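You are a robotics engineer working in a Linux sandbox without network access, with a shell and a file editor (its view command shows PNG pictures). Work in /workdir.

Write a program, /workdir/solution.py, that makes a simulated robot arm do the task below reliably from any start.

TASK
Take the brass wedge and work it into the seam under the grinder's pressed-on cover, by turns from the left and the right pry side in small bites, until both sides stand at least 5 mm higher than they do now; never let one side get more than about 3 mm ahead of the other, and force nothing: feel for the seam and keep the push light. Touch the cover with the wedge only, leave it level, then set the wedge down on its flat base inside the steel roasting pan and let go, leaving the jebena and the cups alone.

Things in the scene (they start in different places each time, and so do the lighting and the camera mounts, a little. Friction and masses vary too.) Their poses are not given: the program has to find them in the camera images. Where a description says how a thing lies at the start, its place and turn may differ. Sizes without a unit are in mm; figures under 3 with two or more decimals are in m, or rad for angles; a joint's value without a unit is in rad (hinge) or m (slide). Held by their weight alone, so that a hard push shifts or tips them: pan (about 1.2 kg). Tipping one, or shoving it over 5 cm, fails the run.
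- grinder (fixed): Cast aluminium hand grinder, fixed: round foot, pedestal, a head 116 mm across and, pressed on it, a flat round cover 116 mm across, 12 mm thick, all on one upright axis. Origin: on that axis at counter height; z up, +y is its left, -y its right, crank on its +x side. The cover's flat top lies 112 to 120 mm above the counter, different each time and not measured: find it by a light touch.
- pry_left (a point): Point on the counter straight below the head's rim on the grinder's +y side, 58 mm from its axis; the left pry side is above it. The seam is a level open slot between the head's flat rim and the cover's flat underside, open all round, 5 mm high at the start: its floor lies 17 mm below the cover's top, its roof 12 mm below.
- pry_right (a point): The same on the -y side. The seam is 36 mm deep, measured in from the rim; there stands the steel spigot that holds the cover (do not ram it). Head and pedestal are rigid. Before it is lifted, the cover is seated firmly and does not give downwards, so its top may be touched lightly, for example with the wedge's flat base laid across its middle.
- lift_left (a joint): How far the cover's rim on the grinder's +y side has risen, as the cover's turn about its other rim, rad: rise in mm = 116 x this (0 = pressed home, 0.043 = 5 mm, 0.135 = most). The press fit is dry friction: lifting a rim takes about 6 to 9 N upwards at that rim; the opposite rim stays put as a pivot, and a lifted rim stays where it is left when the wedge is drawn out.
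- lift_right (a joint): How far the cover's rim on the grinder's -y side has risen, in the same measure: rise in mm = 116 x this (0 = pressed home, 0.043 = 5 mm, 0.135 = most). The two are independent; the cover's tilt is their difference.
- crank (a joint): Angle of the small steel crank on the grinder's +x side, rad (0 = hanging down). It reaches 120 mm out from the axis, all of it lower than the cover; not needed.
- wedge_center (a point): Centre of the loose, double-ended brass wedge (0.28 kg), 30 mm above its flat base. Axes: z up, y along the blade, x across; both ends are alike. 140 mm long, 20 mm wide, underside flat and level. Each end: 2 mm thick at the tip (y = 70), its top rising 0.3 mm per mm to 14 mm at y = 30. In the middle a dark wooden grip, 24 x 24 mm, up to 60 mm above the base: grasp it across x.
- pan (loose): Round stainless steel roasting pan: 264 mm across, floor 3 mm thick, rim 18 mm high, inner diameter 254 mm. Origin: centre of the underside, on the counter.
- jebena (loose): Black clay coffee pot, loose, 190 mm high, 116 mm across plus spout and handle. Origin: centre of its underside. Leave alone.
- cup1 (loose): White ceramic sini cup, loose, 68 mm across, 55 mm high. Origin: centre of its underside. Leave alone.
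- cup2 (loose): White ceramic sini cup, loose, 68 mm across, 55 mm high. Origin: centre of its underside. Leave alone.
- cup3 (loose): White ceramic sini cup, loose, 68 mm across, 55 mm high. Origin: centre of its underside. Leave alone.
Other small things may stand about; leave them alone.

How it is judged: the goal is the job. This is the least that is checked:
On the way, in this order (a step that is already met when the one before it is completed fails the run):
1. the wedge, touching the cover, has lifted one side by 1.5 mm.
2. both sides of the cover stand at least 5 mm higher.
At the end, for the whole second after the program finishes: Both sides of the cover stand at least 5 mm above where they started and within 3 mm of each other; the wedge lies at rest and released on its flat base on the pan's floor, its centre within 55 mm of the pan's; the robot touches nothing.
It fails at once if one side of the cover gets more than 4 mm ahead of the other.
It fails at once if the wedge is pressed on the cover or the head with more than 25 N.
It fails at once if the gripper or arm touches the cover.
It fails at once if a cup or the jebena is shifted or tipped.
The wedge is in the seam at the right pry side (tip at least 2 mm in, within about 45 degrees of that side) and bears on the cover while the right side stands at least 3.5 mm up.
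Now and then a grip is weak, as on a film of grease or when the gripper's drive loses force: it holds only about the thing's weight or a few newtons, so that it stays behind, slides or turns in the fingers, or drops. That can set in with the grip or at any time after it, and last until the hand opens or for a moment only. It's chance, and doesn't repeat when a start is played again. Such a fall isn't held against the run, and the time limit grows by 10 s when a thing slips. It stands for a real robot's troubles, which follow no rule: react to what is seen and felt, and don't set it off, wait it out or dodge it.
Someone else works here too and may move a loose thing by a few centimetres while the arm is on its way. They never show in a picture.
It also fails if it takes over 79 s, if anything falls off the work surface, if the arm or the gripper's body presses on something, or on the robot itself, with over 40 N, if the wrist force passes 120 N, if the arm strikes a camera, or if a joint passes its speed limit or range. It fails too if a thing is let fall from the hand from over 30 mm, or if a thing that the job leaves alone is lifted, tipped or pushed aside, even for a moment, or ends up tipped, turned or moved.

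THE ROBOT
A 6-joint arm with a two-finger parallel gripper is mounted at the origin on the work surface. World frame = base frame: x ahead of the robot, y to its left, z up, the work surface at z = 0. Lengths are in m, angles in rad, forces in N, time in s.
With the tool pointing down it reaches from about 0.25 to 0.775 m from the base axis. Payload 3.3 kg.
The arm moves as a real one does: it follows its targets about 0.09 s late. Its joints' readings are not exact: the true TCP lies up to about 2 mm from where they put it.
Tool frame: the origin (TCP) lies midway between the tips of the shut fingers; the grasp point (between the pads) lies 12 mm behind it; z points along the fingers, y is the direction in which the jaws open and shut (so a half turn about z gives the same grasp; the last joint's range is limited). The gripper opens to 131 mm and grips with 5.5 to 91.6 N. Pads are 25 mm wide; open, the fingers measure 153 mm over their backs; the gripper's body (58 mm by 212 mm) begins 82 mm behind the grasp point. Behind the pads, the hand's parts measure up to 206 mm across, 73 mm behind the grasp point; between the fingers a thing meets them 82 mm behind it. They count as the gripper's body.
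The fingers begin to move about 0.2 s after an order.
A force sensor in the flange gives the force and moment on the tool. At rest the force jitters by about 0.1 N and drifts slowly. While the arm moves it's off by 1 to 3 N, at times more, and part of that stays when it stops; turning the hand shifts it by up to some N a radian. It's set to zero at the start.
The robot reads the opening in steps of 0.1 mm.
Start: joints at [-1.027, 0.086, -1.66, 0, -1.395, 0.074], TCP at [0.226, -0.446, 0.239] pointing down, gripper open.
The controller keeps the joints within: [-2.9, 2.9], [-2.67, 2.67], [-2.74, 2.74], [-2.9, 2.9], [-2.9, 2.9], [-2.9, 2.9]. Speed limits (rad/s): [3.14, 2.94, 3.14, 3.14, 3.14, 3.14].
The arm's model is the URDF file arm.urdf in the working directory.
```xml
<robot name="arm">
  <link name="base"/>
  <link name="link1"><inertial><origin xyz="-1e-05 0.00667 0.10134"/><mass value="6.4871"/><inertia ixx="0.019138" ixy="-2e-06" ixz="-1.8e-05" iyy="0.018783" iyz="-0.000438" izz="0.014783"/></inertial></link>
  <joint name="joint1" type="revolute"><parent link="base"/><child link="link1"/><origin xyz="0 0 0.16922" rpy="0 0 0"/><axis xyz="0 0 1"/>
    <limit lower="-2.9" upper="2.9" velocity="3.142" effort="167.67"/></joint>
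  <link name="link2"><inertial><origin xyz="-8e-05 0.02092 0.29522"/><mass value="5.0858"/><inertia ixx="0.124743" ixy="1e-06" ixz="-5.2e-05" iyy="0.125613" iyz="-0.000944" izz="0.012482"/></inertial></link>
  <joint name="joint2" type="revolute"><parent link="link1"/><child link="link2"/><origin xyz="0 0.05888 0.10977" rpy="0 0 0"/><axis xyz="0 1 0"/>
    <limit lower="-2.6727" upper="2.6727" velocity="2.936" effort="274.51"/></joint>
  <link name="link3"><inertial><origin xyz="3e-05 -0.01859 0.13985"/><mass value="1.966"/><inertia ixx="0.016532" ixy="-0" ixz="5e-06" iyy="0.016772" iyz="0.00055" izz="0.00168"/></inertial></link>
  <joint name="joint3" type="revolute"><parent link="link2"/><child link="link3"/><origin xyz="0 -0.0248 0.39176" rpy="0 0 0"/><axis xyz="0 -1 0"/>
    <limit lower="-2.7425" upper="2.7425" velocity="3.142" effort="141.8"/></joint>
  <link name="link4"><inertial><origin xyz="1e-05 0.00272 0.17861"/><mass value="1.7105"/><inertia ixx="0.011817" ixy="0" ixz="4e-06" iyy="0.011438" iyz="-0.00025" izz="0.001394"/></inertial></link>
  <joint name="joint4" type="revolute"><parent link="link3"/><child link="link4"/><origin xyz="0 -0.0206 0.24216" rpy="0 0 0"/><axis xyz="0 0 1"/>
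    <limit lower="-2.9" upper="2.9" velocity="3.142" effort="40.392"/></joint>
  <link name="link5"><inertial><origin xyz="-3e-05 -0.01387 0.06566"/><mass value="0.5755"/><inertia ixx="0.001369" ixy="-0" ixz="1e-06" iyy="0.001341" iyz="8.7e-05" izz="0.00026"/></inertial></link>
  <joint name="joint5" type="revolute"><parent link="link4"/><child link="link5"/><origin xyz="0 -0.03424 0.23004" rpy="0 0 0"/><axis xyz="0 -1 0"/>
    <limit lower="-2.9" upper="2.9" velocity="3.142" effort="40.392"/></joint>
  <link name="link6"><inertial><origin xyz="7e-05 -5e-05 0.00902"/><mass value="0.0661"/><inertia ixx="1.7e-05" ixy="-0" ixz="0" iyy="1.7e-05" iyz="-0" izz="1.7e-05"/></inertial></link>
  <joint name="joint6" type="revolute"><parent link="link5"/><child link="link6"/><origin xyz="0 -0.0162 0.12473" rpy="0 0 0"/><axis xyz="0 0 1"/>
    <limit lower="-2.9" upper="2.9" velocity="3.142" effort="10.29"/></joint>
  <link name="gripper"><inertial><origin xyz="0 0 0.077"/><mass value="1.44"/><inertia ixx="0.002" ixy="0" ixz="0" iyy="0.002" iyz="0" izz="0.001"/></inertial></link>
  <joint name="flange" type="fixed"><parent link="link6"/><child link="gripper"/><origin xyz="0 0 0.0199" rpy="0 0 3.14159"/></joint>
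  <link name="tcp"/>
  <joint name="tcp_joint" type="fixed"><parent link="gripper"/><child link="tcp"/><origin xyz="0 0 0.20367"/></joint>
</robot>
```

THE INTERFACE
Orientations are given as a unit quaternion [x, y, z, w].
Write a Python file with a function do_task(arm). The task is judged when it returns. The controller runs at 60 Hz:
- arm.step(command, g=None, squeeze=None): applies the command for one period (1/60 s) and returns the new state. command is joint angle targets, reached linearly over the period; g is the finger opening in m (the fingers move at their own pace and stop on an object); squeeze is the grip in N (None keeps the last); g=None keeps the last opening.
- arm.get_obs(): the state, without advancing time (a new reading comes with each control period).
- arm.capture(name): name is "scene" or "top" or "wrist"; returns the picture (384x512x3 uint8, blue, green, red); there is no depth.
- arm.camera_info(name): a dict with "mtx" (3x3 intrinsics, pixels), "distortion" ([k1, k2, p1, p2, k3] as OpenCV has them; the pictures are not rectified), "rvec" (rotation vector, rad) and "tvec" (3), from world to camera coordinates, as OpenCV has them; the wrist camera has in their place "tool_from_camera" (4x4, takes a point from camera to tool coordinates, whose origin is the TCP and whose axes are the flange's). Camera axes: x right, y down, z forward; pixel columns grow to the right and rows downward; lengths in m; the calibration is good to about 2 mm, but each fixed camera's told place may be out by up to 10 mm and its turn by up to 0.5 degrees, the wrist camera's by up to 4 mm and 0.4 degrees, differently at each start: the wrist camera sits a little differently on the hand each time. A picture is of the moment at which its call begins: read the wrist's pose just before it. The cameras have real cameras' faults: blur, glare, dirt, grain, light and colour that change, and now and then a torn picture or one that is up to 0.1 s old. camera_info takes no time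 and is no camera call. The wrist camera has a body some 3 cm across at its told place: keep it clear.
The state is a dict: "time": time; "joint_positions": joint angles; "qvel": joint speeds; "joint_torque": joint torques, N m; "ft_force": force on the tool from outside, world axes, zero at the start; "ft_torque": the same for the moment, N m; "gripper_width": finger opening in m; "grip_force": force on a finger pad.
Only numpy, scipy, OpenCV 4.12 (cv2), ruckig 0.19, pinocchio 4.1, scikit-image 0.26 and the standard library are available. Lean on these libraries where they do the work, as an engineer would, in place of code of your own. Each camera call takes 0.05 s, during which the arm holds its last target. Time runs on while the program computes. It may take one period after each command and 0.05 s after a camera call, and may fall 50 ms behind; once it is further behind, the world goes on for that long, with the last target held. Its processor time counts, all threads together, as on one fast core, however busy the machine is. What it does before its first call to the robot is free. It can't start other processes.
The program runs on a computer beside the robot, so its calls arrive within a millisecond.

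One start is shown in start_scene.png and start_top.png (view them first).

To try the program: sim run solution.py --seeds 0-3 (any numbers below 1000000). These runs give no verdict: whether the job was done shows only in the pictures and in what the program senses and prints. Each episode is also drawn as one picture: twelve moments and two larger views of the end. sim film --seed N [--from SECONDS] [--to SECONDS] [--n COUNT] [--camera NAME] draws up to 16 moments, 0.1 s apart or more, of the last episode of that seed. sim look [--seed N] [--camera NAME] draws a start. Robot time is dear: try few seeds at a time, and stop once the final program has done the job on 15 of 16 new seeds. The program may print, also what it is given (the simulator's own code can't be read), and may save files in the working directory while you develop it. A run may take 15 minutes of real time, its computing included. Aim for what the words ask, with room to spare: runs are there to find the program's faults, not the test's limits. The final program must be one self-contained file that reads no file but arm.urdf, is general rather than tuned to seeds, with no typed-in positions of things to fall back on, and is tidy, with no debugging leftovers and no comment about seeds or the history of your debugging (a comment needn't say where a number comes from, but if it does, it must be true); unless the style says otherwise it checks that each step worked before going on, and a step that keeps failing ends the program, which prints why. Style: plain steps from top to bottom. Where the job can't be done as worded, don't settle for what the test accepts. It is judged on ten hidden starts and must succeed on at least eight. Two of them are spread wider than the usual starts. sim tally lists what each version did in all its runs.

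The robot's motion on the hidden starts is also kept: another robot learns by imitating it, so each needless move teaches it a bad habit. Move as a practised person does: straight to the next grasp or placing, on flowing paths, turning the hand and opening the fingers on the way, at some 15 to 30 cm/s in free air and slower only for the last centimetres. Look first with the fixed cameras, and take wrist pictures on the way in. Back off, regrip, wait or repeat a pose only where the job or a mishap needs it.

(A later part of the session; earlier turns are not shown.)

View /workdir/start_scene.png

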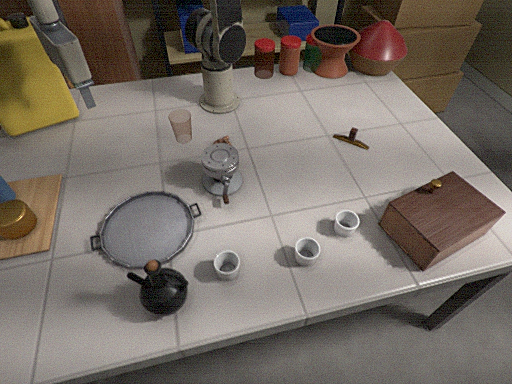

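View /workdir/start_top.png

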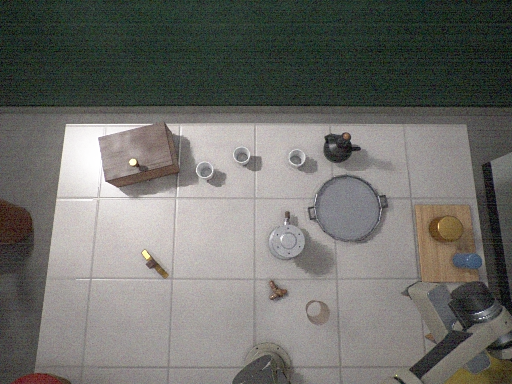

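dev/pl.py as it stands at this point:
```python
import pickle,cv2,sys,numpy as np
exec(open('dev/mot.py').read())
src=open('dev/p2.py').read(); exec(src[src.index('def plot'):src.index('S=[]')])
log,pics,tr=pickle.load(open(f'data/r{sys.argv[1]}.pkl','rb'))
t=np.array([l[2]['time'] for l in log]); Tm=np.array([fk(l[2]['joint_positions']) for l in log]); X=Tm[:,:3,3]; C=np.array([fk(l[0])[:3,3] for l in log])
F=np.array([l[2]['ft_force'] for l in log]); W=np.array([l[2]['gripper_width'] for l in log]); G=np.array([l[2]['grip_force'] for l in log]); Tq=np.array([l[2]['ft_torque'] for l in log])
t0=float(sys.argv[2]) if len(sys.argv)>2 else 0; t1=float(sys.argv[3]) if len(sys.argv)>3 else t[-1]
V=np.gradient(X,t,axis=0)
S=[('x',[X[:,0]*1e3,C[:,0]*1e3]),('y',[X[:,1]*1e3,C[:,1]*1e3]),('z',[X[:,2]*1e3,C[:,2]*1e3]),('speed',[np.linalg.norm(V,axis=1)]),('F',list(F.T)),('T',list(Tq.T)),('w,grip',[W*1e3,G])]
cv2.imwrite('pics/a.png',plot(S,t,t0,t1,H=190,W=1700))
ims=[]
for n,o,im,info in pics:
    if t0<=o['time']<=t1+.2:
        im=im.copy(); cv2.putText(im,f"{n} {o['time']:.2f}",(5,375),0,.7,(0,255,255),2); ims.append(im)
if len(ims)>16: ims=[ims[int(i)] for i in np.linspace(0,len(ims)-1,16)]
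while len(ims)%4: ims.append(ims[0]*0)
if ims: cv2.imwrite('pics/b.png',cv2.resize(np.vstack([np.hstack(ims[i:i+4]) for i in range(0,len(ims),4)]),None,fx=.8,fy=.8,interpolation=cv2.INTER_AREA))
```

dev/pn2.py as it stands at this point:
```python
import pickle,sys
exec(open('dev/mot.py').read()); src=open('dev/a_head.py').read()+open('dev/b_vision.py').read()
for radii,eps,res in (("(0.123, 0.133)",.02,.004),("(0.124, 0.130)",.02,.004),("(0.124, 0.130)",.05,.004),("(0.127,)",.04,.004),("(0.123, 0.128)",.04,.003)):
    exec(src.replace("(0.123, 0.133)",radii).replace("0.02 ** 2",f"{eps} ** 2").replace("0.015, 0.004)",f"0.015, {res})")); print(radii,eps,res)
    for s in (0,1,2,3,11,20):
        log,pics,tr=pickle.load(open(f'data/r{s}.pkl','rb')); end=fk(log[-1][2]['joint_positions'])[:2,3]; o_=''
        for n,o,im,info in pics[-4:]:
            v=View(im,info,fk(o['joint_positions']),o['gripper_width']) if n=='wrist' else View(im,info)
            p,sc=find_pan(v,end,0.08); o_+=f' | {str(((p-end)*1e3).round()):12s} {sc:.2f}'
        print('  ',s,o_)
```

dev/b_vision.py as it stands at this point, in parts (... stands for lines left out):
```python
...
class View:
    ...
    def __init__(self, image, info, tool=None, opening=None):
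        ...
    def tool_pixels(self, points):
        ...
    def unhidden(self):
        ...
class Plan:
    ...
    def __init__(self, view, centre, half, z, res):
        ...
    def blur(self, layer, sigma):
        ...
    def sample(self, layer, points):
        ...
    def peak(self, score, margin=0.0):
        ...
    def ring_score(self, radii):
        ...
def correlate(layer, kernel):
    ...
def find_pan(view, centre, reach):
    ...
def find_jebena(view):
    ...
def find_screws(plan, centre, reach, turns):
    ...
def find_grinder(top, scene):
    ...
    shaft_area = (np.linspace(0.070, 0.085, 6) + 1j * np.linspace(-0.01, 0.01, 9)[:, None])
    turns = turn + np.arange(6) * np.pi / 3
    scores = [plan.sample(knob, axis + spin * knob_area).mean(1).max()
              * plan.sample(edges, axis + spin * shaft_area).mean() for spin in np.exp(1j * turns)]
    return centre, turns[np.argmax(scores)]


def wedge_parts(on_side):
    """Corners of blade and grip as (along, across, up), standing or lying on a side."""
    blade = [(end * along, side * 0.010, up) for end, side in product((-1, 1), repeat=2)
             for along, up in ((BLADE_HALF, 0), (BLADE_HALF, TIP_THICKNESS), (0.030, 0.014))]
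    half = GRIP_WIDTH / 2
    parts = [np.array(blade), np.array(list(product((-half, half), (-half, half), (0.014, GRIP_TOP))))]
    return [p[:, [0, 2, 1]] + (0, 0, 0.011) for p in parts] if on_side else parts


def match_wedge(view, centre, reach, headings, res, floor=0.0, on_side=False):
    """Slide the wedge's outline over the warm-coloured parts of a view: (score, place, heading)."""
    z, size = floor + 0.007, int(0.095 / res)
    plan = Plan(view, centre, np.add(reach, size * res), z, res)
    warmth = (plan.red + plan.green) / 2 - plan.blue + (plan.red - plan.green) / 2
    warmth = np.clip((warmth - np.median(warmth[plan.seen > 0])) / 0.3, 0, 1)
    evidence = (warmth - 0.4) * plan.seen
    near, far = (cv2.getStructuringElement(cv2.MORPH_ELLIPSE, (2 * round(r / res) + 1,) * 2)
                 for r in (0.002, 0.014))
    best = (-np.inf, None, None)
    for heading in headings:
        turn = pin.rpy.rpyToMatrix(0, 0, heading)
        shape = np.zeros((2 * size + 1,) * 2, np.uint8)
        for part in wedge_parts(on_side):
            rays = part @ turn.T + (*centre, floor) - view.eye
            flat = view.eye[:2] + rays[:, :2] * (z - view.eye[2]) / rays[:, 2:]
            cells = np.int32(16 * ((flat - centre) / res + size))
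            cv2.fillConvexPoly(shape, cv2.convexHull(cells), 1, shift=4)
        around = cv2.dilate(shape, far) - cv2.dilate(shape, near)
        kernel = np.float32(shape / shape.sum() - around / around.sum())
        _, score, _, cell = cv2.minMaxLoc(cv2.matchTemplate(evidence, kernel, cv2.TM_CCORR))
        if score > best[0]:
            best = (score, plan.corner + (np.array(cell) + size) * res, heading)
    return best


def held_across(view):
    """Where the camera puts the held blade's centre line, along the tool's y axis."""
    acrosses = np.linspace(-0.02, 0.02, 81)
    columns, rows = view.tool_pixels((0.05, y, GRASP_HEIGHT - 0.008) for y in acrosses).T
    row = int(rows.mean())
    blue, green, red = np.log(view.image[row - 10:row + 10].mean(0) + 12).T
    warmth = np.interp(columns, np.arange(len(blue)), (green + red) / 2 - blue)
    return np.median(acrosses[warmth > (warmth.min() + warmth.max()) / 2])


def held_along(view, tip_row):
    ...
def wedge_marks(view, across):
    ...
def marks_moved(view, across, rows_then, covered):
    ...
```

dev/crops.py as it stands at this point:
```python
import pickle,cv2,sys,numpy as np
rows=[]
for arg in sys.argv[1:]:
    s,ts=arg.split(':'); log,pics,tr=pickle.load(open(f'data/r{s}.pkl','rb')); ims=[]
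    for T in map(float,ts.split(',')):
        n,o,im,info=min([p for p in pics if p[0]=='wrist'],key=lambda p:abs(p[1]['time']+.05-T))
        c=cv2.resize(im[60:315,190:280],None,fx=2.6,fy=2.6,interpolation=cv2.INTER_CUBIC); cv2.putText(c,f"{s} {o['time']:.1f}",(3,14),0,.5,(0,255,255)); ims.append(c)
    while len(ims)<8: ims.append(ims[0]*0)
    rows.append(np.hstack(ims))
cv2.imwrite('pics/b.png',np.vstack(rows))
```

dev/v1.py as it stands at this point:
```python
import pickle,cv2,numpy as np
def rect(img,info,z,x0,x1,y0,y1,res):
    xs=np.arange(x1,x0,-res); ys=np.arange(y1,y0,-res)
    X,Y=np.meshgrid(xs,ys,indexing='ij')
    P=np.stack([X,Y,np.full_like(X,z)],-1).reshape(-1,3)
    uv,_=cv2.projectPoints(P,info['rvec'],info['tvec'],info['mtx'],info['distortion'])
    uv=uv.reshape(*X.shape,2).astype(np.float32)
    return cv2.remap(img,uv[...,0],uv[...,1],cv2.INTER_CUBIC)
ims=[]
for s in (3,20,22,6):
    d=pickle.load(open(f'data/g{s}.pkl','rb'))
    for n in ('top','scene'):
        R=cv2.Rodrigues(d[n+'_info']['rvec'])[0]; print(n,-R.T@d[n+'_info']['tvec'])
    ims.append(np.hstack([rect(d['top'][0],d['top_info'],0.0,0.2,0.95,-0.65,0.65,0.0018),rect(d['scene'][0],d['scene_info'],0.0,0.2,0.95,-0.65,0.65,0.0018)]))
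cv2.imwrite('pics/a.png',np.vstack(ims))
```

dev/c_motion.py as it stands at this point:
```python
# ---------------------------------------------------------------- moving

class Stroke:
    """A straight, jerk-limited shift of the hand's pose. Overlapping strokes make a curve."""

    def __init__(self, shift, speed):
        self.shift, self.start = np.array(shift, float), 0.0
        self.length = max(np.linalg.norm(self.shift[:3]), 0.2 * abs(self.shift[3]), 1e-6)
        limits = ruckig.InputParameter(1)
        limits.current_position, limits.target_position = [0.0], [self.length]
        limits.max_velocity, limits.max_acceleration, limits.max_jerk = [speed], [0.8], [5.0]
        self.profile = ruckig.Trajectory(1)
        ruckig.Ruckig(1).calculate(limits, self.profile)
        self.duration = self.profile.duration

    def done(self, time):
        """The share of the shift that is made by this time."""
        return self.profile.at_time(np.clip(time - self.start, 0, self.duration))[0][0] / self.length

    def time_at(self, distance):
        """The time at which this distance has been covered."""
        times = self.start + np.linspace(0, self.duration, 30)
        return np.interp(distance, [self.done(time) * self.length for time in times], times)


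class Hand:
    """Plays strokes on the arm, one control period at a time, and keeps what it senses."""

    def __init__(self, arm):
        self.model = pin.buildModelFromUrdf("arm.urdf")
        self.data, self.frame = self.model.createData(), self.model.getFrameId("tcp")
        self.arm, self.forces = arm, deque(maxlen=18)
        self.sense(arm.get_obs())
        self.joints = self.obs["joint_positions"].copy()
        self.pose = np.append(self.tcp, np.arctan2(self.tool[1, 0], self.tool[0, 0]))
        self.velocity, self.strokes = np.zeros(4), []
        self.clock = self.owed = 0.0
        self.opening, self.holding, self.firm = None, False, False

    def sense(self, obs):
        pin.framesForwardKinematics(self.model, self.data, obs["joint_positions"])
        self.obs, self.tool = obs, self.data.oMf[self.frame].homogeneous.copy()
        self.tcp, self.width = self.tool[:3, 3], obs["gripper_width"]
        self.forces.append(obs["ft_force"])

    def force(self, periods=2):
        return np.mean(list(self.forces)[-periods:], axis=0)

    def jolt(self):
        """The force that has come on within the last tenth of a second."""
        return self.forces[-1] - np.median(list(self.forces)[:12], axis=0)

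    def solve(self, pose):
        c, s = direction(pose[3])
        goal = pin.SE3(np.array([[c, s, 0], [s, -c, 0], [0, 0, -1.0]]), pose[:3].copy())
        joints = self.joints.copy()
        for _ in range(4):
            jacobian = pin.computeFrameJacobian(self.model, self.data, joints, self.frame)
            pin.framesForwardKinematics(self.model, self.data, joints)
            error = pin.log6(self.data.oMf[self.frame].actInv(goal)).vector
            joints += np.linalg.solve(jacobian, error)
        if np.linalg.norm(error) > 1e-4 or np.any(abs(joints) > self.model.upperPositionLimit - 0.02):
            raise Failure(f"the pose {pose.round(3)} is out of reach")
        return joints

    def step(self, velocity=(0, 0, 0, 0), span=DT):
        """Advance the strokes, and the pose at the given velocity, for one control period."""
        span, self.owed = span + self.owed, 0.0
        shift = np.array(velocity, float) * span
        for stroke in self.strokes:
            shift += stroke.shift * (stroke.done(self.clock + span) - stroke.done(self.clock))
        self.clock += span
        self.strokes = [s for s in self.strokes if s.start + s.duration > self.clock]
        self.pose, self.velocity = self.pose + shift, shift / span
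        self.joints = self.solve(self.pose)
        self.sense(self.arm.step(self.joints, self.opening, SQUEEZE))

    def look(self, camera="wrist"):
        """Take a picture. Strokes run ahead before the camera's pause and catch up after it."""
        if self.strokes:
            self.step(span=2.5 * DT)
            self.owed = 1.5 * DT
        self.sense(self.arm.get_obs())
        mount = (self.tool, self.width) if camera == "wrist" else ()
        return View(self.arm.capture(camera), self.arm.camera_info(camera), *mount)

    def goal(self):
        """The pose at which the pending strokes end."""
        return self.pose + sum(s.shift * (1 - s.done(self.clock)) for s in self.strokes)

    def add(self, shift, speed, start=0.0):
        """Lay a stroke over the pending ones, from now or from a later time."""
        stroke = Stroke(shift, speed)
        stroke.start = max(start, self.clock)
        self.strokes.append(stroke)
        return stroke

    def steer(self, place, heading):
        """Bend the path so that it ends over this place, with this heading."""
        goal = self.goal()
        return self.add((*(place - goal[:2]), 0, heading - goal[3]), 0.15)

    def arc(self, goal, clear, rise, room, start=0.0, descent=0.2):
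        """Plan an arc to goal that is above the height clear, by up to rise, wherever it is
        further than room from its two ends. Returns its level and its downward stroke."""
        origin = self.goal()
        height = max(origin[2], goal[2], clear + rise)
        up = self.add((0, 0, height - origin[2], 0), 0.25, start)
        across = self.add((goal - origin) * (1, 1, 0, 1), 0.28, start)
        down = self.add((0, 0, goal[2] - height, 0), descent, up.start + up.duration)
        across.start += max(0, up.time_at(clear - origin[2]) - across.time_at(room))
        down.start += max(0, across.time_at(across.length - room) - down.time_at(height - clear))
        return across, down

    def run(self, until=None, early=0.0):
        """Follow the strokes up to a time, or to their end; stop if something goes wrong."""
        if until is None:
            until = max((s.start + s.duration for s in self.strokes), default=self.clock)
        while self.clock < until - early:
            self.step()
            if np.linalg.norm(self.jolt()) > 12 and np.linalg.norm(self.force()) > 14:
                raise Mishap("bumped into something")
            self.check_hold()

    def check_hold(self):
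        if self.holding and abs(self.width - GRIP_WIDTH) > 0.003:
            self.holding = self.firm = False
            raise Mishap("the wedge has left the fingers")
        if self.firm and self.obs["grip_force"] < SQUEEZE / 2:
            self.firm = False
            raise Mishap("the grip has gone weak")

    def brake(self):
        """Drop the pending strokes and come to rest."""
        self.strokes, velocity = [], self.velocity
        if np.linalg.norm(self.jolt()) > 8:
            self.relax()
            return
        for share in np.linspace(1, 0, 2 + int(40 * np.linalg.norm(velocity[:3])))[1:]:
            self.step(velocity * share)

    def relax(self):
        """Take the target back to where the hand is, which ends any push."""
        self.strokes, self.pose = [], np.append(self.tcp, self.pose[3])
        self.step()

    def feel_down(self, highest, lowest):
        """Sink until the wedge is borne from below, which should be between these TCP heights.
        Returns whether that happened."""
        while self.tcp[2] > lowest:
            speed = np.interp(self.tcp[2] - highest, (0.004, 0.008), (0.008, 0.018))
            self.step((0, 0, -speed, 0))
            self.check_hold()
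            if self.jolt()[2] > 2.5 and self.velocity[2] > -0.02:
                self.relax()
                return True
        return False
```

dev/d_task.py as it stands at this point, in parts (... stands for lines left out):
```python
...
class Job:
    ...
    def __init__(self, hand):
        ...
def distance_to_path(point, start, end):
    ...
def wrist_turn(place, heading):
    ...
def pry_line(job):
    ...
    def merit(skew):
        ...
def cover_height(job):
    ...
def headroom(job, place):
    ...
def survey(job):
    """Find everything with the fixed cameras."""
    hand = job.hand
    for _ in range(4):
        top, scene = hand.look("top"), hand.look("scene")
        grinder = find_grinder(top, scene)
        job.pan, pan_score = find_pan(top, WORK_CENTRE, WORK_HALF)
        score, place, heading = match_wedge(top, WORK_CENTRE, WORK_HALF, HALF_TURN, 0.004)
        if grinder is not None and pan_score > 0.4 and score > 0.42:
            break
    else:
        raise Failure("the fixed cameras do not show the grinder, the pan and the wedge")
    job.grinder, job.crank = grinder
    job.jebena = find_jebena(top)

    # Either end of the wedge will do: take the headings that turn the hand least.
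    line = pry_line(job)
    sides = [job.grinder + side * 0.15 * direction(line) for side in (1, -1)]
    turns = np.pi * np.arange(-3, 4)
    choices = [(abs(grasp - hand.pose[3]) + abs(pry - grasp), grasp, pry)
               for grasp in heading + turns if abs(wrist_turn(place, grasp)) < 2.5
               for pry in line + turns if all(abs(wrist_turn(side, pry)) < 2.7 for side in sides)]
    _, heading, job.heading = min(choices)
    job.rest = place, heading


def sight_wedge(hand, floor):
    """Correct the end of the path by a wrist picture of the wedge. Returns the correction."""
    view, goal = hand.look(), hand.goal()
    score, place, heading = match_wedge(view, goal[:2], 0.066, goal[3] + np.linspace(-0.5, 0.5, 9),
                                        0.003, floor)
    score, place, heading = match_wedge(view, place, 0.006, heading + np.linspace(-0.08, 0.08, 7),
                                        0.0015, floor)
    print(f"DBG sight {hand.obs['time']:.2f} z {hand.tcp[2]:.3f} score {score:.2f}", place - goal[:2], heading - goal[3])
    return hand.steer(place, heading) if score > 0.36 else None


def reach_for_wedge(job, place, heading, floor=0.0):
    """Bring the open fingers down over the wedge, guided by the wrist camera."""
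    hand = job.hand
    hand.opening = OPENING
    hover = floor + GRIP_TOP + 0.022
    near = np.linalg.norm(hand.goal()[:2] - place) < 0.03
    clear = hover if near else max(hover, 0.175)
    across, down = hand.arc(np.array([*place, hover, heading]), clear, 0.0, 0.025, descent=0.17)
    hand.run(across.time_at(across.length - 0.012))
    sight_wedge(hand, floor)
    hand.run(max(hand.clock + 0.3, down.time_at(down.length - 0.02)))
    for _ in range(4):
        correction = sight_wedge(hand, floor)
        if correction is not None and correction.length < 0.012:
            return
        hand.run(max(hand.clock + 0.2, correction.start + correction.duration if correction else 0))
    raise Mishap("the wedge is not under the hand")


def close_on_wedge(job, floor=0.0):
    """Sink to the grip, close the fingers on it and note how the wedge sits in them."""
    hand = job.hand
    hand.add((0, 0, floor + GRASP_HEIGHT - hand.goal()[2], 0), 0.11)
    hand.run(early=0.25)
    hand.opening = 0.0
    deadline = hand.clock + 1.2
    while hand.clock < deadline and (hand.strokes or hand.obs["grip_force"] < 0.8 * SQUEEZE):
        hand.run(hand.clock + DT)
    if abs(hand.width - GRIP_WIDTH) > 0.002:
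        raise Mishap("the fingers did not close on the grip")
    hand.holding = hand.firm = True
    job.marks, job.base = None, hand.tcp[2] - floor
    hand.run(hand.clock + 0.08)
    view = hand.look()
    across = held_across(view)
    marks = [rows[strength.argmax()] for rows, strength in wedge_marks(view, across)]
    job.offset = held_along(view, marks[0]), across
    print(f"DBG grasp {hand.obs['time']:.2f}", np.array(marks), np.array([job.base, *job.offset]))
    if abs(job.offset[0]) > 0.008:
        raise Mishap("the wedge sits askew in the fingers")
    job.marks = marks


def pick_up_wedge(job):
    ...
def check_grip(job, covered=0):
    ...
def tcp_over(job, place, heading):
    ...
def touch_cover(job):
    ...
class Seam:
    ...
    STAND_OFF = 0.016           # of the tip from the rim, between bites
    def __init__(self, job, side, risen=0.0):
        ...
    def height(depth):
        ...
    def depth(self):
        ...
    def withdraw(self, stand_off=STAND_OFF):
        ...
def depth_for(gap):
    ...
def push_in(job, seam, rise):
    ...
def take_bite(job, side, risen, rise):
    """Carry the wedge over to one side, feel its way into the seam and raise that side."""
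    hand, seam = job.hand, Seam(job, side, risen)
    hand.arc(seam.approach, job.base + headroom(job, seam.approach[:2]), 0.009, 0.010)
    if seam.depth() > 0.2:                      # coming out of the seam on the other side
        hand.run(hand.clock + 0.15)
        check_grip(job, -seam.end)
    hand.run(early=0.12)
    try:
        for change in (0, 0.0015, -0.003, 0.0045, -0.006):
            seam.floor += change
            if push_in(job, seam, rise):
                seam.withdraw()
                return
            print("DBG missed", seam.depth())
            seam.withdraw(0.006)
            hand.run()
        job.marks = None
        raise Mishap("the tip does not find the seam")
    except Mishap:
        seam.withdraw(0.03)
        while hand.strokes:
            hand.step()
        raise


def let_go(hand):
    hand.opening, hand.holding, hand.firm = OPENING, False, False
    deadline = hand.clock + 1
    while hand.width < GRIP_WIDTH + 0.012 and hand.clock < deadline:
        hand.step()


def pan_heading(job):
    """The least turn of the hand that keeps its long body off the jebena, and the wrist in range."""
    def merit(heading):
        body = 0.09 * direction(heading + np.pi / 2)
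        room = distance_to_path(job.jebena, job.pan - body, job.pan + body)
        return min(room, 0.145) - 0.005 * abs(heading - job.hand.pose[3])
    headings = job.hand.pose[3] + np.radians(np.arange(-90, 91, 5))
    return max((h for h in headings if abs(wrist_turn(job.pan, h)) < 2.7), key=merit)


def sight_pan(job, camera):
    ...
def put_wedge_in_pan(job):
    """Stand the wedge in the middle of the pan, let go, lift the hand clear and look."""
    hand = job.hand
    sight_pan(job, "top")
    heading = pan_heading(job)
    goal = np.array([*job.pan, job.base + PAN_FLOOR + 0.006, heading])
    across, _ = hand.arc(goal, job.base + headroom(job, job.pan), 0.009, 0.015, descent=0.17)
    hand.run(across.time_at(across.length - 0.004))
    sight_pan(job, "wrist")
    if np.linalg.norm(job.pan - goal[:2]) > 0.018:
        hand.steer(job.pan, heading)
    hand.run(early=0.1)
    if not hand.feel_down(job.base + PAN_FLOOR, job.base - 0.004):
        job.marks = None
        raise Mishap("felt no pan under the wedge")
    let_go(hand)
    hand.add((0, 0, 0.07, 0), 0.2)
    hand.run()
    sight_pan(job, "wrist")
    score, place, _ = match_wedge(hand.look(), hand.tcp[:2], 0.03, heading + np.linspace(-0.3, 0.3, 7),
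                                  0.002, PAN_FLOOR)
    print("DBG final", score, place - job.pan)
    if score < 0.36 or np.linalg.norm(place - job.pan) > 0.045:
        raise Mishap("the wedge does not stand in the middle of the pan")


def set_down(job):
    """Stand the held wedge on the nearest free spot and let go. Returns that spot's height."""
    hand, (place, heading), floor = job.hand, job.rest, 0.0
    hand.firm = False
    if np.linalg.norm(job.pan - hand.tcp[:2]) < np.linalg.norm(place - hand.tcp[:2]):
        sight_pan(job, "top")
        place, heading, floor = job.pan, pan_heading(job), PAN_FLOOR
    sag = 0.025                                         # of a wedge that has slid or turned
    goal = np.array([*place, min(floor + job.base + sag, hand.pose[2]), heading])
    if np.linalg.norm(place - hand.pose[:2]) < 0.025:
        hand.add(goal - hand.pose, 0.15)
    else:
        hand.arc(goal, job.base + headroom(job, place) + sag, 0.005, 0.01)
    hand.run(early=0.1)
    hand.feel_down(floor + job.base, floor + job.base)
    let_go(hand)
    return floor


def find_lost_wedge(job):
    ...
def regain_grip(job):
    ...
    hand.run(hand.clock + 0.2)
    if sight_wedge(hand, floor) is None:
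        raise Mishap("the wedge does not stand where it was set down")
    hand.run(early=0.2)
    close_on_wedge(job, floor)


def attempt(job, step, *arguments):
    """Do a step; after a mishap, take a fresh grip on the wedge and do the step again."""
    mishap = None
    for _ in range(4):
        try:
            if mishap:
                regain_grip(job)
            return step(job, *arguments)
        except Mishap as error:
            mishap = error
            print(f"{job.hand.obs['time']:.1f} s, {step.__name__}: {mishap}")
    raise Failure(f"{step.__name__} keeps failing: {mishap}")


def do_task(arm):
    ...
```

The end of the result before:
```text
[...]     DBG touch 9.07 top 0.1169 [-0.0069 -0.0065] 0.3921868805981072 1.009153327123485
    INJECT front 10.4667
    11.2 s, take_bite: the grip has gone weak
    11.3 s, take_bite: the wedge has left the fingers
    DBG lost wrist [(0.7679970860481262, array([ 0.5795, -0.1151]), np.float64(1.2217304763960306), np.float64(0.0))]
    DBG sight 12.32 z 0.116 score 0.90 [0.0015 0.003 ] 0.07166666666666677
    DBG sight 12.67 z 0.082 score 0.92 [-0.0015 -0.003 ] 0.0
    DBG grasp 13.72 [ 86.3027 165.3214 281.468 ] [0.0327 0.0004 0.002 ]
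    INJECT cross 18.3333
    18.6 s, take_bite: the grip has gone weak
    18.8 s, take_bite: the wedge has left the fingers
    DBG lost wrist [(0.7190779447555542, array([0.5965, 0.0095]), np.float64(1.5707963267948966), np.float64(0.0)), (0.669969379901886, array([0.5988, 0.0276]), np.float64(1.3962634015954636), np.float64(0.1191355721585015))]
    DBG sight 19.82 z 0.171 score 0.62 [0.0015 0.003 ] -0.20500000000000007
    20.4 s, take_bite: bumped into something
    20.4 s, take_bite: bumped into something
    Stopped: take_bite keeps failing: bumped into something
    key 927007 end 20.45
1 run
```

```bash
cd /workdir; python dev/pl.py 12 3.5 10; cp pics/b.png pics/d.png; python dev/pl.py 13 18.0 21
```

View /workdir/pics/d.png

View /workdir/pics/b.png

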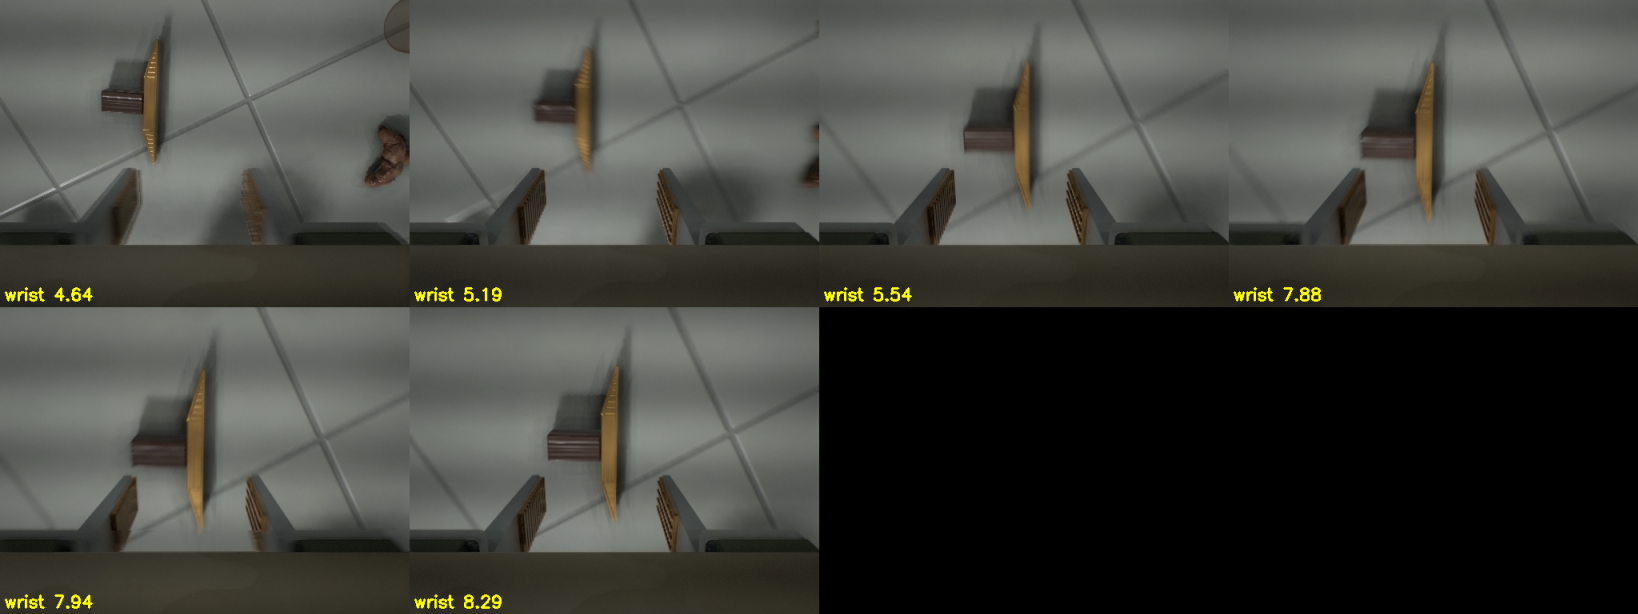

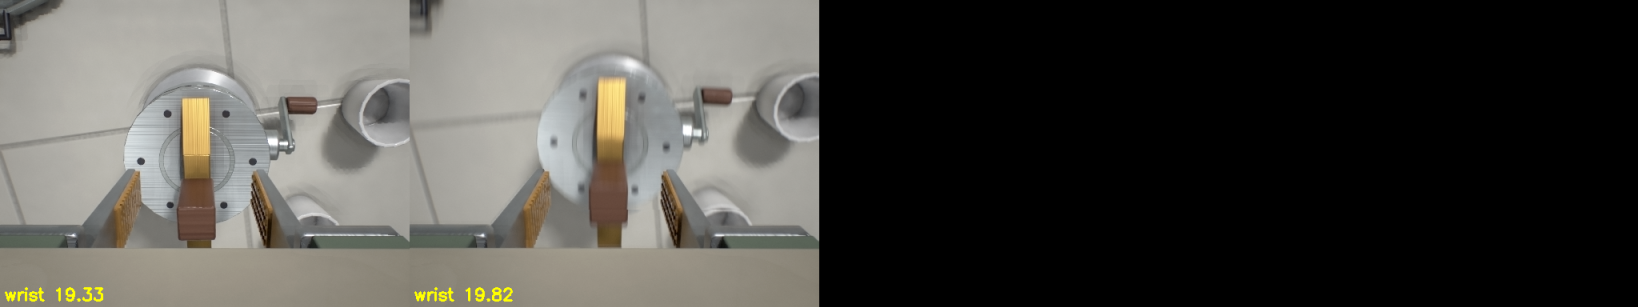

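```bash
cd /workdir; python - <<'E'
def sub(a,b,new):
    global s
    i=s.index(a); j=s.index(b,i) if b else len(s); s=s[:i]+new+s[j:]
def rep(a,b):
    global s
    assert a in s,a
    s=s.replace(a,b)
s=open('dev/b_vision.py').read()
sub("def wedge_parts","    near, far =",'''def wedge_parts(lying):
    """Corners of blade and grip as (along, left, up). lying is 0 for a wedge on its base, and 1 or
    -1 for one on its side with the grip to the left or right."""
    blade = np.array([(end * along, side * 0.010, up) for end, side in product((-1, 1), repeat=2)
                      for along, up in ((BLADE_HALF, 0), (BLADE_HALF, TIP_THICKNESS), (0.030, 0.014))])
    sides = (-GRIP_WIDTH / 2, GRIP_WIDTH / 2)
    grip = np.array(list(product(sides, sides, (0.014, GRIP_TOP))))
    if lying:
        return [part[:, [0, 2, 1]] * (1, lying, 1) + (0, 0, 0.011) for part in (blade, grip)]
    return [blade, grip]


def match_wedge(view, centre, reach, headings, res, floor=0.0, lying=0):
    """Slide the wedge's outline over the warm-coloured parts of a view: (score, place, heading)."""
    z, size = floor + 0.007, int(0.095 / res)
    plan = Plan(view, centre, np.add(reach, size * res), z, res)
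    if not plan.seen.any():
        return 0.0, np.array(centre), headings[0]
    yellow, red = plan.red - plan.blue, plan.red - plan.green
    yellow, red = (layer - np.median(layer[plan.seen > 0]) for layer in (yellow, red))
    evidence = (np.clip(np.maximum(yellow / 0.3, red / 0.15), 0, 1) - 0.4) * plan.seen
''')
rep("wedge_parts(on_side)","wedge_parts(lying)")
open('dev/b_vision.py','w').write(s)
E
cat > dev/lost.py <<'E'
import pickle,sys,time
exec(open('dev/mot.py').read()); exec(open('dev/a_head.py').read()+open('dev/b_vision.py').read()); DBG=[]
np.set_printoptions(precision=3,suppress=True,linewidth=200)
for s,Ts,floors in ((12,(4.64,5.19,5.54,7.88,1.49,1.84),(0,)),(13,(3.9+.55,11.9,19.33),(0,.09,.119)),(2,(1.68,2.03),(0,)),(1,(3.48,3.84),(0,)),(6,(3.2,3.7),(0,))):
    log,pics,tr=pickle.load(open(f'data/r{s}.pkl','rb'))
    for T in Ts:
        n,o,im,info=min(pics,key=lambda p:abs(p[1]['time']-T)); tool=fk(o['joint_positions']); v=View(im,info,tool,o['gripper_width']); out=''
        for fl in floors:
            for ly in (0,1,-1):
                _,p,h=match_wedge(v,tool[:2,3],.12,HALF_TURN,.004,fl,ly); sc,p,h=match_wedge(v,p,.008,h+np.linspace(-.09,.09,5),.002,fl,ly); out+=' %.2f'%sc
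            out+=' |'
        print(s,o['time'],out)
S=[]
for s in range(24):
    d=pickle.load(open(f'data/g{s}.pkl','rb')); top=View(d['top'][0],d['top_info']); sc=View(d['scene'][0],d['scene_info'])
    w=match_wedge(top,WORK_CENTRE,WORK_HALF,HALF_TURN,0.004); w2=match_wedge(sc,w[1],.024,w[2]+np.linspace(-.1,.1,3),.003)
    top.image=top.image.copy(); uv=cv2.projectPoints(np.array([[*w[1],0]]),cv2.Rodrigues(top.rot)[0],top.shift,top.mtx,top.distortion)[0].ravel().astype(int); m=np.zeros(top.image.shape[:2],np.uint8); cv2.circle(m,tuple(uv),24,1,-1); top.image[m>0]=np.median(top.image[200:300,150:350].reshape(-1,3),0)
    w3=match_wedge(top,WORK_CENTRE,WORK_HALF,HALF_TURN,0.004)
    print(s,'%.2f scene %.2f runner-up %.2f'%(w[0],w2[0],w3[0]),w[1],w3[1])
E
python dev/lost.py
```

```text
12 4.6417  0.61 0.48 0.84 |
12 5.1917  0.66 0.50 0.83 |
12 5.5417  0.60 0.47 0.85 |
12 7.875  0.58 0.48 0.82 |
12 1.4917  0.88 0.40 0.41 |
12 1.8417  0.91 0.42 0.42 |
13 4.4667  0.92 0.42 0.40 | 0.42 0.36 0.35 | 0.28 0.27 0.25 |
13 11.8333  0.92 0.42 0.41 | 0.49 0.42 0.40 | 0.29 0.32 0.30 |
13 19.3333  0.68 0.43 0.45 | 0.85 0.35 0.38 | 0.74 0.36 0.41 |
2 1.6833  0.68 0.38 0.36 |
2 2.0333  0.72 0.32 0.36 |
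1 3.475  0.66 0.46 0.40 |
1 3.8417  0.80 0.41 0.38 |
6 3.0417  0.64 0.38 0.35 |
6 3.3917  0.76 0.34 0.36 |
0 0.77 scene 0.79 runner-up 0.42 [ 0.544 -0.32 ] [ 0.536 -0.6  ]
1 0.58 scene 0.79 runner-up 0.43 [0.584 0.324] [ 0.524 -0.584]
2 0.73 scene 0.86 runner-up 0.40 [ 0.552 -0.336] [ 0.544 -0.604]
3 0.76 scene 0.83 runner-up 0.40 [ 0.504 -0.236] [ 0.532 -0.612]
4 0.58 scene 0.83 runner-up 0.42 [0.564 0.256] [ 0.52  -0.596]
5 0.74 scene 0.80 runner-up 0.40 [0.592 0.26 ] [ 0.528 -0.6  ]
6 0.70 scene 0.67 runner-up 0.39 [0.408 0.256] [ 0.532 -0.604]
7 0.73 scene 0.72 runner-up 0.42 [0.48 0.38] [ 0.536 -0.604]
8 0.78 scene 0.76 runner-up 0.40 [0.584 0.224] [ 0.532 -0.608]
9 0.72 scene 0.84 runner-up 0.41 [ 0.556 -0.4  ] [ 0.54  -0.596]
10 0.70 scene 0.84 runner-up 0.41 [ 0.432 -0.288] [ 0.528 -0.596]
11 0.61 scene 0.84 runner-up 0.39 [ 0.448 -0.312] [ 0.524 -0.604]
12 0.78 scene 0.84 runner-up 0.43 [ 0.432 -0.252] [ 0.528 -0.592]
13 0.71 scene 0.80 runner-up 0.39 [ 0.44  -0.284] [ 0.54  -0.596]
14 0.73 scene 0.75 runner-up 0.40 [ 0.416 -0.356] [ 0.532 -0.596]
15 0.73 scene 0.82 runner-up 0.39 [ 0.484 -0.392] [ 0.532 -0.596]
16 0.72 scene 0.71 runner-up 0.40 [ 0.392 -0.28 ] [ 0.524 -0.608]
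17 0.67 scene 0.84 runner-up 0.41 [ 0.32  -0.348] [ 0.52  -0.592]
18 0.67 scene 0.83 runner-up 0.38 [0.492 0.38 ] [ 0.264 -0.048]
19 0.73 scene 0.83 runner-up 0.43 [0.58 0.32] [ 0.544 -0.588]
20 0.69 scene 0.82 runner-up 0.41 [0.388 0.34 ] [ 0.532 -0.616]
21 0.77 scene 0.66 runner-up 0.40 [ 0.604 -0.256] [ 0.54  -0.596]
22 0.77 scene 0.88 runner-up 0.39 [ 0.536 -0.244] [ 0.256 -0.056]
23 0.64 scene 0.80 runner-up 0.43 [0.396 0.392] [ 0.524 -0.608]
```

```bash
cd /workdir; python - <<'E'
def sub(a,b,new):
    global s
    i=s.index(a); j=s.index(b,i) if b else len(s); s=s[:i]+new+s[j:]
def rep(a,b):
    global s
    assert a in s,a
    s=s.replace(a,b)
s=open('dev/b_vision.py').read()
rep("def held_across",'''def find_wedge(views, centre, reach, floor=0.0, lying=0):
    """Each view's best match, scored by all the views together: a list of (score, place, heading)."""
    matches = []
    for view in views:
        _, place, heading = match_wedge(view, centre, reach, HALF_TURN, 0.004, floor, lying)
        headings = heading + np.array([-0.08, 0, 0.08])
        scores = [match_wedge(other, place, 0.024, headings, 0.003, floor, lying)[0] for other in views]
        matches.append(((max(scores) + np.mean(scores)) / 2, place, heading))
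    return matches


def best_of(matches):
    return max(matches, key=lambda match: match[0])


def held_across''')
open('dev/b_vision.py','w').write(s)

s=open('dev/c_motion.py').read()
rep("        self.opening, self.holding, self.firm = None, False, False\n",
'''        self.opening, self.squeeze = None, SQUEEZE
        self.holding = None                     # the width of what the fingers hold
        self.firm = False                       # whether the grip has kept its force so far
''')
rep("self.opening, SQUEEZE))","self.opening, self.squeeze))")
rep("abs(self.width - GRIP_WIDTH) > 0.003:\n            self.holding = self.firm = False","abs(self.width - self.holding) > 0.003:\n            self.holding, self.firm = None, False")
rep('< SQUEEZE / 2:','< self.squeeze / 2:')
rep('''            self.relax()
            return
        for share''','''            self.forces.extend([self.forces[-1]] * self.forces.maxlen)
            self.relax()
            return
        for share''')
rep("    def feel_down",'''    def rise_to(self, height):
        self.add((0, 0, max(height - self.goal()[2], 0), 0), 0.2)

    def grasp(self, height, width, squeeze=SQUEEZE):
        """Sink to this height, closing the fingers in time on something of this width."""
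        self.add((0, 0, height - self.goal()[2], 0), 0.11)
        self.run(early=0.25)
        self.opening, self.squeeze = 0.0, squeeze
        deadline = self.clock + 1.2
        while self.clock < deadline and (self.strokes or self.width > width + 0.002
                                         or self.obs["grip_force"] < 0.8 * squeeze):
            self.run(self.clock + DT)
        if abs(self.width - width) > 0.002:
            raise Mishap("the fingers did not close on the wedge")
        self.holding, self.firm = width, True

    def let_go(self):
        start, deadline = self.width, self.clock + 1
        self.opening, self.squeeze = start + OPENING - GRIP_WIDTH, SQUEEZE
        self.holding, self.firm = None, False
        while self.width < start + 0.012 and self.clock < deadline:
            self.step()

    def feel_down''')
open('dev/c_motion.py','w').write(s)

s=open('dev/d_task.py').read()
rep("match_wedge(top, WORK_CENTRE, WORK_HALF, HALF_TURN, 0.004)","best_of(find_wedge((top, scene), WORK_CENTRE, WORK_HALF))")
rep("score > 0.42:","score > 0.48:")
rep("def sight_wedge(hand, floor):","def sight_wedge(hand, floor, lying=0):")
rep("0.003, floor)\n","0.003, floor, lying)\n"); rep("0.0015, floor)\n","0.0015, floor, lying)\n")
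rep("def reach_for_wedge(job, place, heading, floor=0.0):","def reach_for_wedge(job, place, heading, floor=0.0, lying=0):")
rep("    sight_wedge(hand, floor)\n    hand.run(max","    sight_wedge(hand, floor, lying)\n    hand.run(max")
rep("correction = sight_wedge(hand, floor)","correction = sight_wedge(hand, floor, lying)")
sub("    hand.add((0, 0, floor + GRASP_HEIGHT - hand.goal()","    job.marks, job.base = None","    hand.grasp(floor + GRASP_HEIGHT, GRIP_WIDTH)\n")
sub("    try:\n        for change","def pan_heading",'''    for change in (0, 0.0015, -0.003, 0.0045, -0.006):
        seam.floor += change
        if push_in(job, seam, rise):
            seam.withdraw()
            return
        print("DBG missed", seam.depth())
        seam.withdraw(0.006)
        hand.run()
    job.marks = None
    raise Mishap("the tip does not find the seam")


''')
rep("let_go(hand)","hand.let_go()")
sub("def set_down","def attempt",'''# ---------------------------------------------------------------- mishaps

def set_down(job):
    """Put the held wedge on the nearest free spot and let go. Returns that spot's height."""
    hand, (place, heading), floor = job.hand, job.rest, 0.0
    hand.firm = False
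    radial = hand.pose[:2] - job.grinder
    distance = np.linalg.norm(radial)
    if 0.07 < distance < 0.15 and hand.pose[2] < job.base + job.cover_top - 0.005:
        hand.relax()                                    # out from under the cover or the head
        hand.rise_to(job.base + 0.03)
        hand.add((*(radial * (0.158 / distance - 1)), 0, 0), 0.08, hand.clock + 0.3 * (hand.pose[2] < 0.08))
        hand.run(early=0.1)
    if np.linalg.norm(job.pan - hand.tcp[:2]) < np.linalg.norm(place - hand.tcp[:2]):
        sight_pan(job, "top")
        place, heading, floor = job.pan, pan_heading(job), PAN_FLOOR
    sag = 0.025                                         # of a wedge that has slid or turned
    if np.linalg.norm(place - hand.pose[:2]) < 0.025:
        hand.add((0, 0, min(floor + job.base + sag - hand.pose[2], 0), 0), 0.15)
    else:
        goal = np.array([*place, floor + job.base + sag, heading])
        hand.arc(goal, job.base + headroom(job, place) + sag, 0.005, 0.01)
    hand.run(early=0.1)
    hand.feel_down(floor + job.base, floor + job.base)
    hand.let_go()
    return floor


def find_lost_wedge(job):
    """Search for the wedge on the counter, in the seam and on the cover.
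    Returns its place and heading, the height that it rests at, and how it lies."""
    hand = job.hand
    hand.opening = OPENING
    for height in (0.11, 0.26):
        hand.rise_to(height)
        hand.run(hand.clock + 0.55)
        hand.run()
        views = [hand.look(camera) for camera in ("wrist", "top", "scene")]
        rests = [(0.0, (0, 1, -1), hand.tcp[:2], 0.24, 0.07, np.inf)]
        if np.linalg.norm(hand.tcp[:2] - job.grinder) < 0.2:
            rests += [(job.cover_top - SEAM_FLOOR - 0.008, (0,), job.grinder, 0.124, 0.085, 0.125),
                      (cover_height(job), (0, 1, -1), job.grinder, 0.06, 0.0, 0.062)]
        matches = [(*match, floor, lying) for floor, ways, centre, reach, inner, outer in rests
                   for lying in ways for match in find_wedge(views, centre, reach, floor, lying)
                   if inner <= np.linalg.norm(match[1] - job.grinder) < outer]
        print("DBG lost", [(round(m[0], 2), m[1].round(3).tolist(), round(float(m[3]), 3), m[4]) for m in sorted(matches, key=lambda m: -m[0])[:6]])
        if matches and best_of(matches)[0] > 0.5:
            _, place, heading, floor, lying = best_of(matches)
            if np.linalg.norm(place - job.pan) < 0.1 and floor == 0:
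                floor = PAN_FLOOR
            grasp = within_wrist_range(place, nearest(heading, hand.pose[3]))
            return place, grasp, floor, lying * round(np.cos(grasp - heading))
    raise Failure("cannot find the wedge again")


def within_wrist_range(place, heading):
    turn = wrist_turn(place, heading)
    return heading + np.pi * np.sign(turn) * (abs(turn) > 2.5)


def clears_grinder(job, place, heading, half_length, half_width):
    """Whether a part of the hand of this size, low over this place, stays off grinder and crank."""
    ends = [place + side * half_length * direction(heading + np.pi / 2) for side in (1, -1)]
    knob = job.grinder + 0.09 * direction(job.crank)
    return min(distance_to_path(job.grinder, *ends) - COVER_RADIUS,
               distance_to_path(knob, *ends) - 0.035) > half_width + 0.006


def stand_up(job, floor, lying):
    """From above a wedge on its side: pinch the top corner of its grip so lightly that it swivels,
    and swing it up about the edge of its base. Next to the grinder, carry it away instead."""
    hand = job.hand
    place, heading = hand.goal()[:2], hand.goal()[3]
    place += job.offset[1] * direction(heading + np.pi / 2)
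    towards_grip = lying * direction(heading + np.pi / 2)
    corner, pad = complex(0.054, 0.019), complex(0.0065, -0.005)    # towards the grip, and up
    path = corner * np.exp(0.75j * (1 - np.cos(np.linspace(0, np.pi, 90)))) + pad
    start = place + path[0].real * towards_grip
    across = within_wrist_range(place, heading + np.pi / 2)
    if floor > 0.1 or clears_grinder(job, start - 0.01 * towards_grip, across, 0.09, 0.033):
        hand.steer(start, across)
        hand.run(early=0.2)
        hand.grasp(floor + path[0].imag, GRIP_WIDTH, squeeze=5.5)
        for shift in np.diff(path) / DT:
            hand.step((*(shift.real * towards_grip), shift.imag, 0))
        hand.let_go()
    elif clears_grinder(job, place + GRIP_TOP / 2 * towards_grip, heading, 0.09, 0.033):
        hand.opening = GRIP_TOP + 0.03
        hand.steer(place + GRIP_TOP / 2 * towards_grip, heading)
        hand.run(early=0.2)
        hand.grasp(floor + 0.007, GRIP_TOP)
        job.marks, job.base = None, hand.tcp[2] - floor
        set_down(job)
    else:
        raise Failure("the wedge lies on its side, too near the grinder for the hand")


def regain_grip(job):
    """Get the wedge firmly and squarely into the fingers again."""
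    hand = job.hand
    hand.brake()
    hand.check_hold()
    if hand.holding and job.marks is not None and hand.obs["grip_force"] > 0.8 * SQUEEZE:
        check_grip(job)
        hand.firm = True
        return
    if not hand.holding:
        for _ in range(4):
            place, heading, floor, lying = find_lost_wedge(job)
            if floor < 0.05 and not clears_grinder(job, place, heading, 0.04, 0.008):
                raise Failure("the wedge lies too near the grinder for the fingers")
            reach_for_wedge(job, place, heading, floor, lying)
            if not lying:
                break
            stand_up(job, floor, lying)
        else:
            raise Failure("cannot stand the wedge on its base")
        by_grinder = np.linalg.norm(place - job.grinder) < 0.145
        on_pan_rim = 0.055 < np.linalg.norm(place - job.pan) < 0.2
        body_fits = floor > 0.05 or clears_grinder(job, place, heading, 0.09, 0.033)
        close_on_wedge(job, floor if body_fits else floor + 0.01)
        if body_fits and not (by_grinder or on_pan_rim):
            return
        job.marks = None                                # it may have leant on something
    floor = set_down(job)
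    hand.run(hand.clock + 0.2)
    if sight_wedge(hand, floor) is None:
        raise Mishap("the wedge does not stand where it was set down")
    hand.run(early=0.2)
    close_on_wedge(job, floor)


''')
rep("    for _ in range(4):\n        try:","    for _ in range(7):\n        try:")
open('dev/d_task.py','w').write(s)
E
source dev/run.fn; run 12 "['carry','seam']"; python dev/pl.py 12 3.5 14
```

View /workdir/pics/b.png

```text
seed 12: ran (36.05 s, 0.72 s of it while the program computed)
  peaks (forces smoothed over 0.04 s; joint_speed as a share of its limit): {'wrist_N': 5.17, 'joint_speed': 0.51}
  printed:
    DBG sight 1.44 z 0.176 score 0.86 [-0.003  0.009] -0.02666666666666684
    DBG sight 1.79 z 0.116 score 0.90 [-0.0015 -0.0015] 0.02666666666666684
    DBG grasp 2.84 [ 83.4027 162.3208 276.8664] [0.033  0.0019 0.    ]
    INJECT carry 3.5917
    3.8 s, touch_cover: the grip has gone weak
    4.0 s, touch_cover: the wedge has left the fingers
    DBG lost [(np.float64(0.72), [0.501, -0.215], 0.0, -1), (np.float64(0.71), [0.497, -0.215], 0.0, -1), (np.float64(0.58), [0.253, -0.031], 0.0, -1), (np.float64(0.51), [0.289, -0.035], 0.0, 1), (np.float64(0.5), [0.529, -0.251], 0.0, 1), (np.float64(0.5), [0.501, -0.215], 0.0, 0)]
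    DBG sight 5.38 z 0.172 score 0.80 [-0.006  0.003] 0.09833333333333338
    DBG sight 5.74 z 0.112 score 0.82 [-0.0015 -0.0015] 0.0
    DBG lost [(np.float64(0.76), [0.474, -0.206], 0.0, -1), (np.float64(0.75), [0.482, -0.21], 0.0, -1), (np.float64(0.51), [0.51, -0.242], 0.0, 1), (np.float64(0.49), [0.25, -0.03], 0.0, -1), (np.float64(0.48), [0.486, -0.21], 0.0, 0), (np.float64(0.47), [0.478, -0.206], 0.0, 0)]
    DBG sight 13.29 z 0.084 score 0.82 [0.0015 0.0015] -0.07166666666666655
    DBG sight 13.64 z 0.083 score 0.78 [0.0015 0.0015] -0.026666666666666616
    DBG lost [(np.float64(0.76), [0.485, -0.203], 0.0, -1), (np.float64(0.74), [0.477, -0.199], 0.0, -1), (np.float64(0.51), [0.509, -0.239], 0.0, 1), (np.float64(0.49), [0.253, -0.035], 0.0, -1), (np.float64(0.47), [0.485, -0.207], 0.0, 0), (np.float64(0.46), [0.481, -0.203], 0.0, 0)]
    DBG sight 21.23 z 0.083 score 0.87 [-0.0105  0.    ] 0.07166666666666677
    DBG sight 21.57 z 0.082 score 0.82 [0.0015 0.0015] 0.0
    DBG lost [(np.float64(0.76), [0.465, -0.194], 0.0, -1), (np.float64(0.75), [0.457, -0.19], 0.0, -1), (np.float64(0.5), [0.493, -0.23], 0.0, 1), (np.float64(0.5), [0.253, -0.034], 0.0, -1), (np.float64(0.47), [0.461, -0.198], 0.0, 0), (np.float64(0.44), [0.485, -0.19], 0.0, 1)]
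    DBG sight 29.15 z 0.084 score 0.87 [-0.0075  0.    ] 0.07166666666666677
    DBG sight 29.50 z 0.081 score 0.83 [0. 0.] 0.0
    Stopped: cannot stand the wedge on its base
    key 730535 end 34.7
1 run
```

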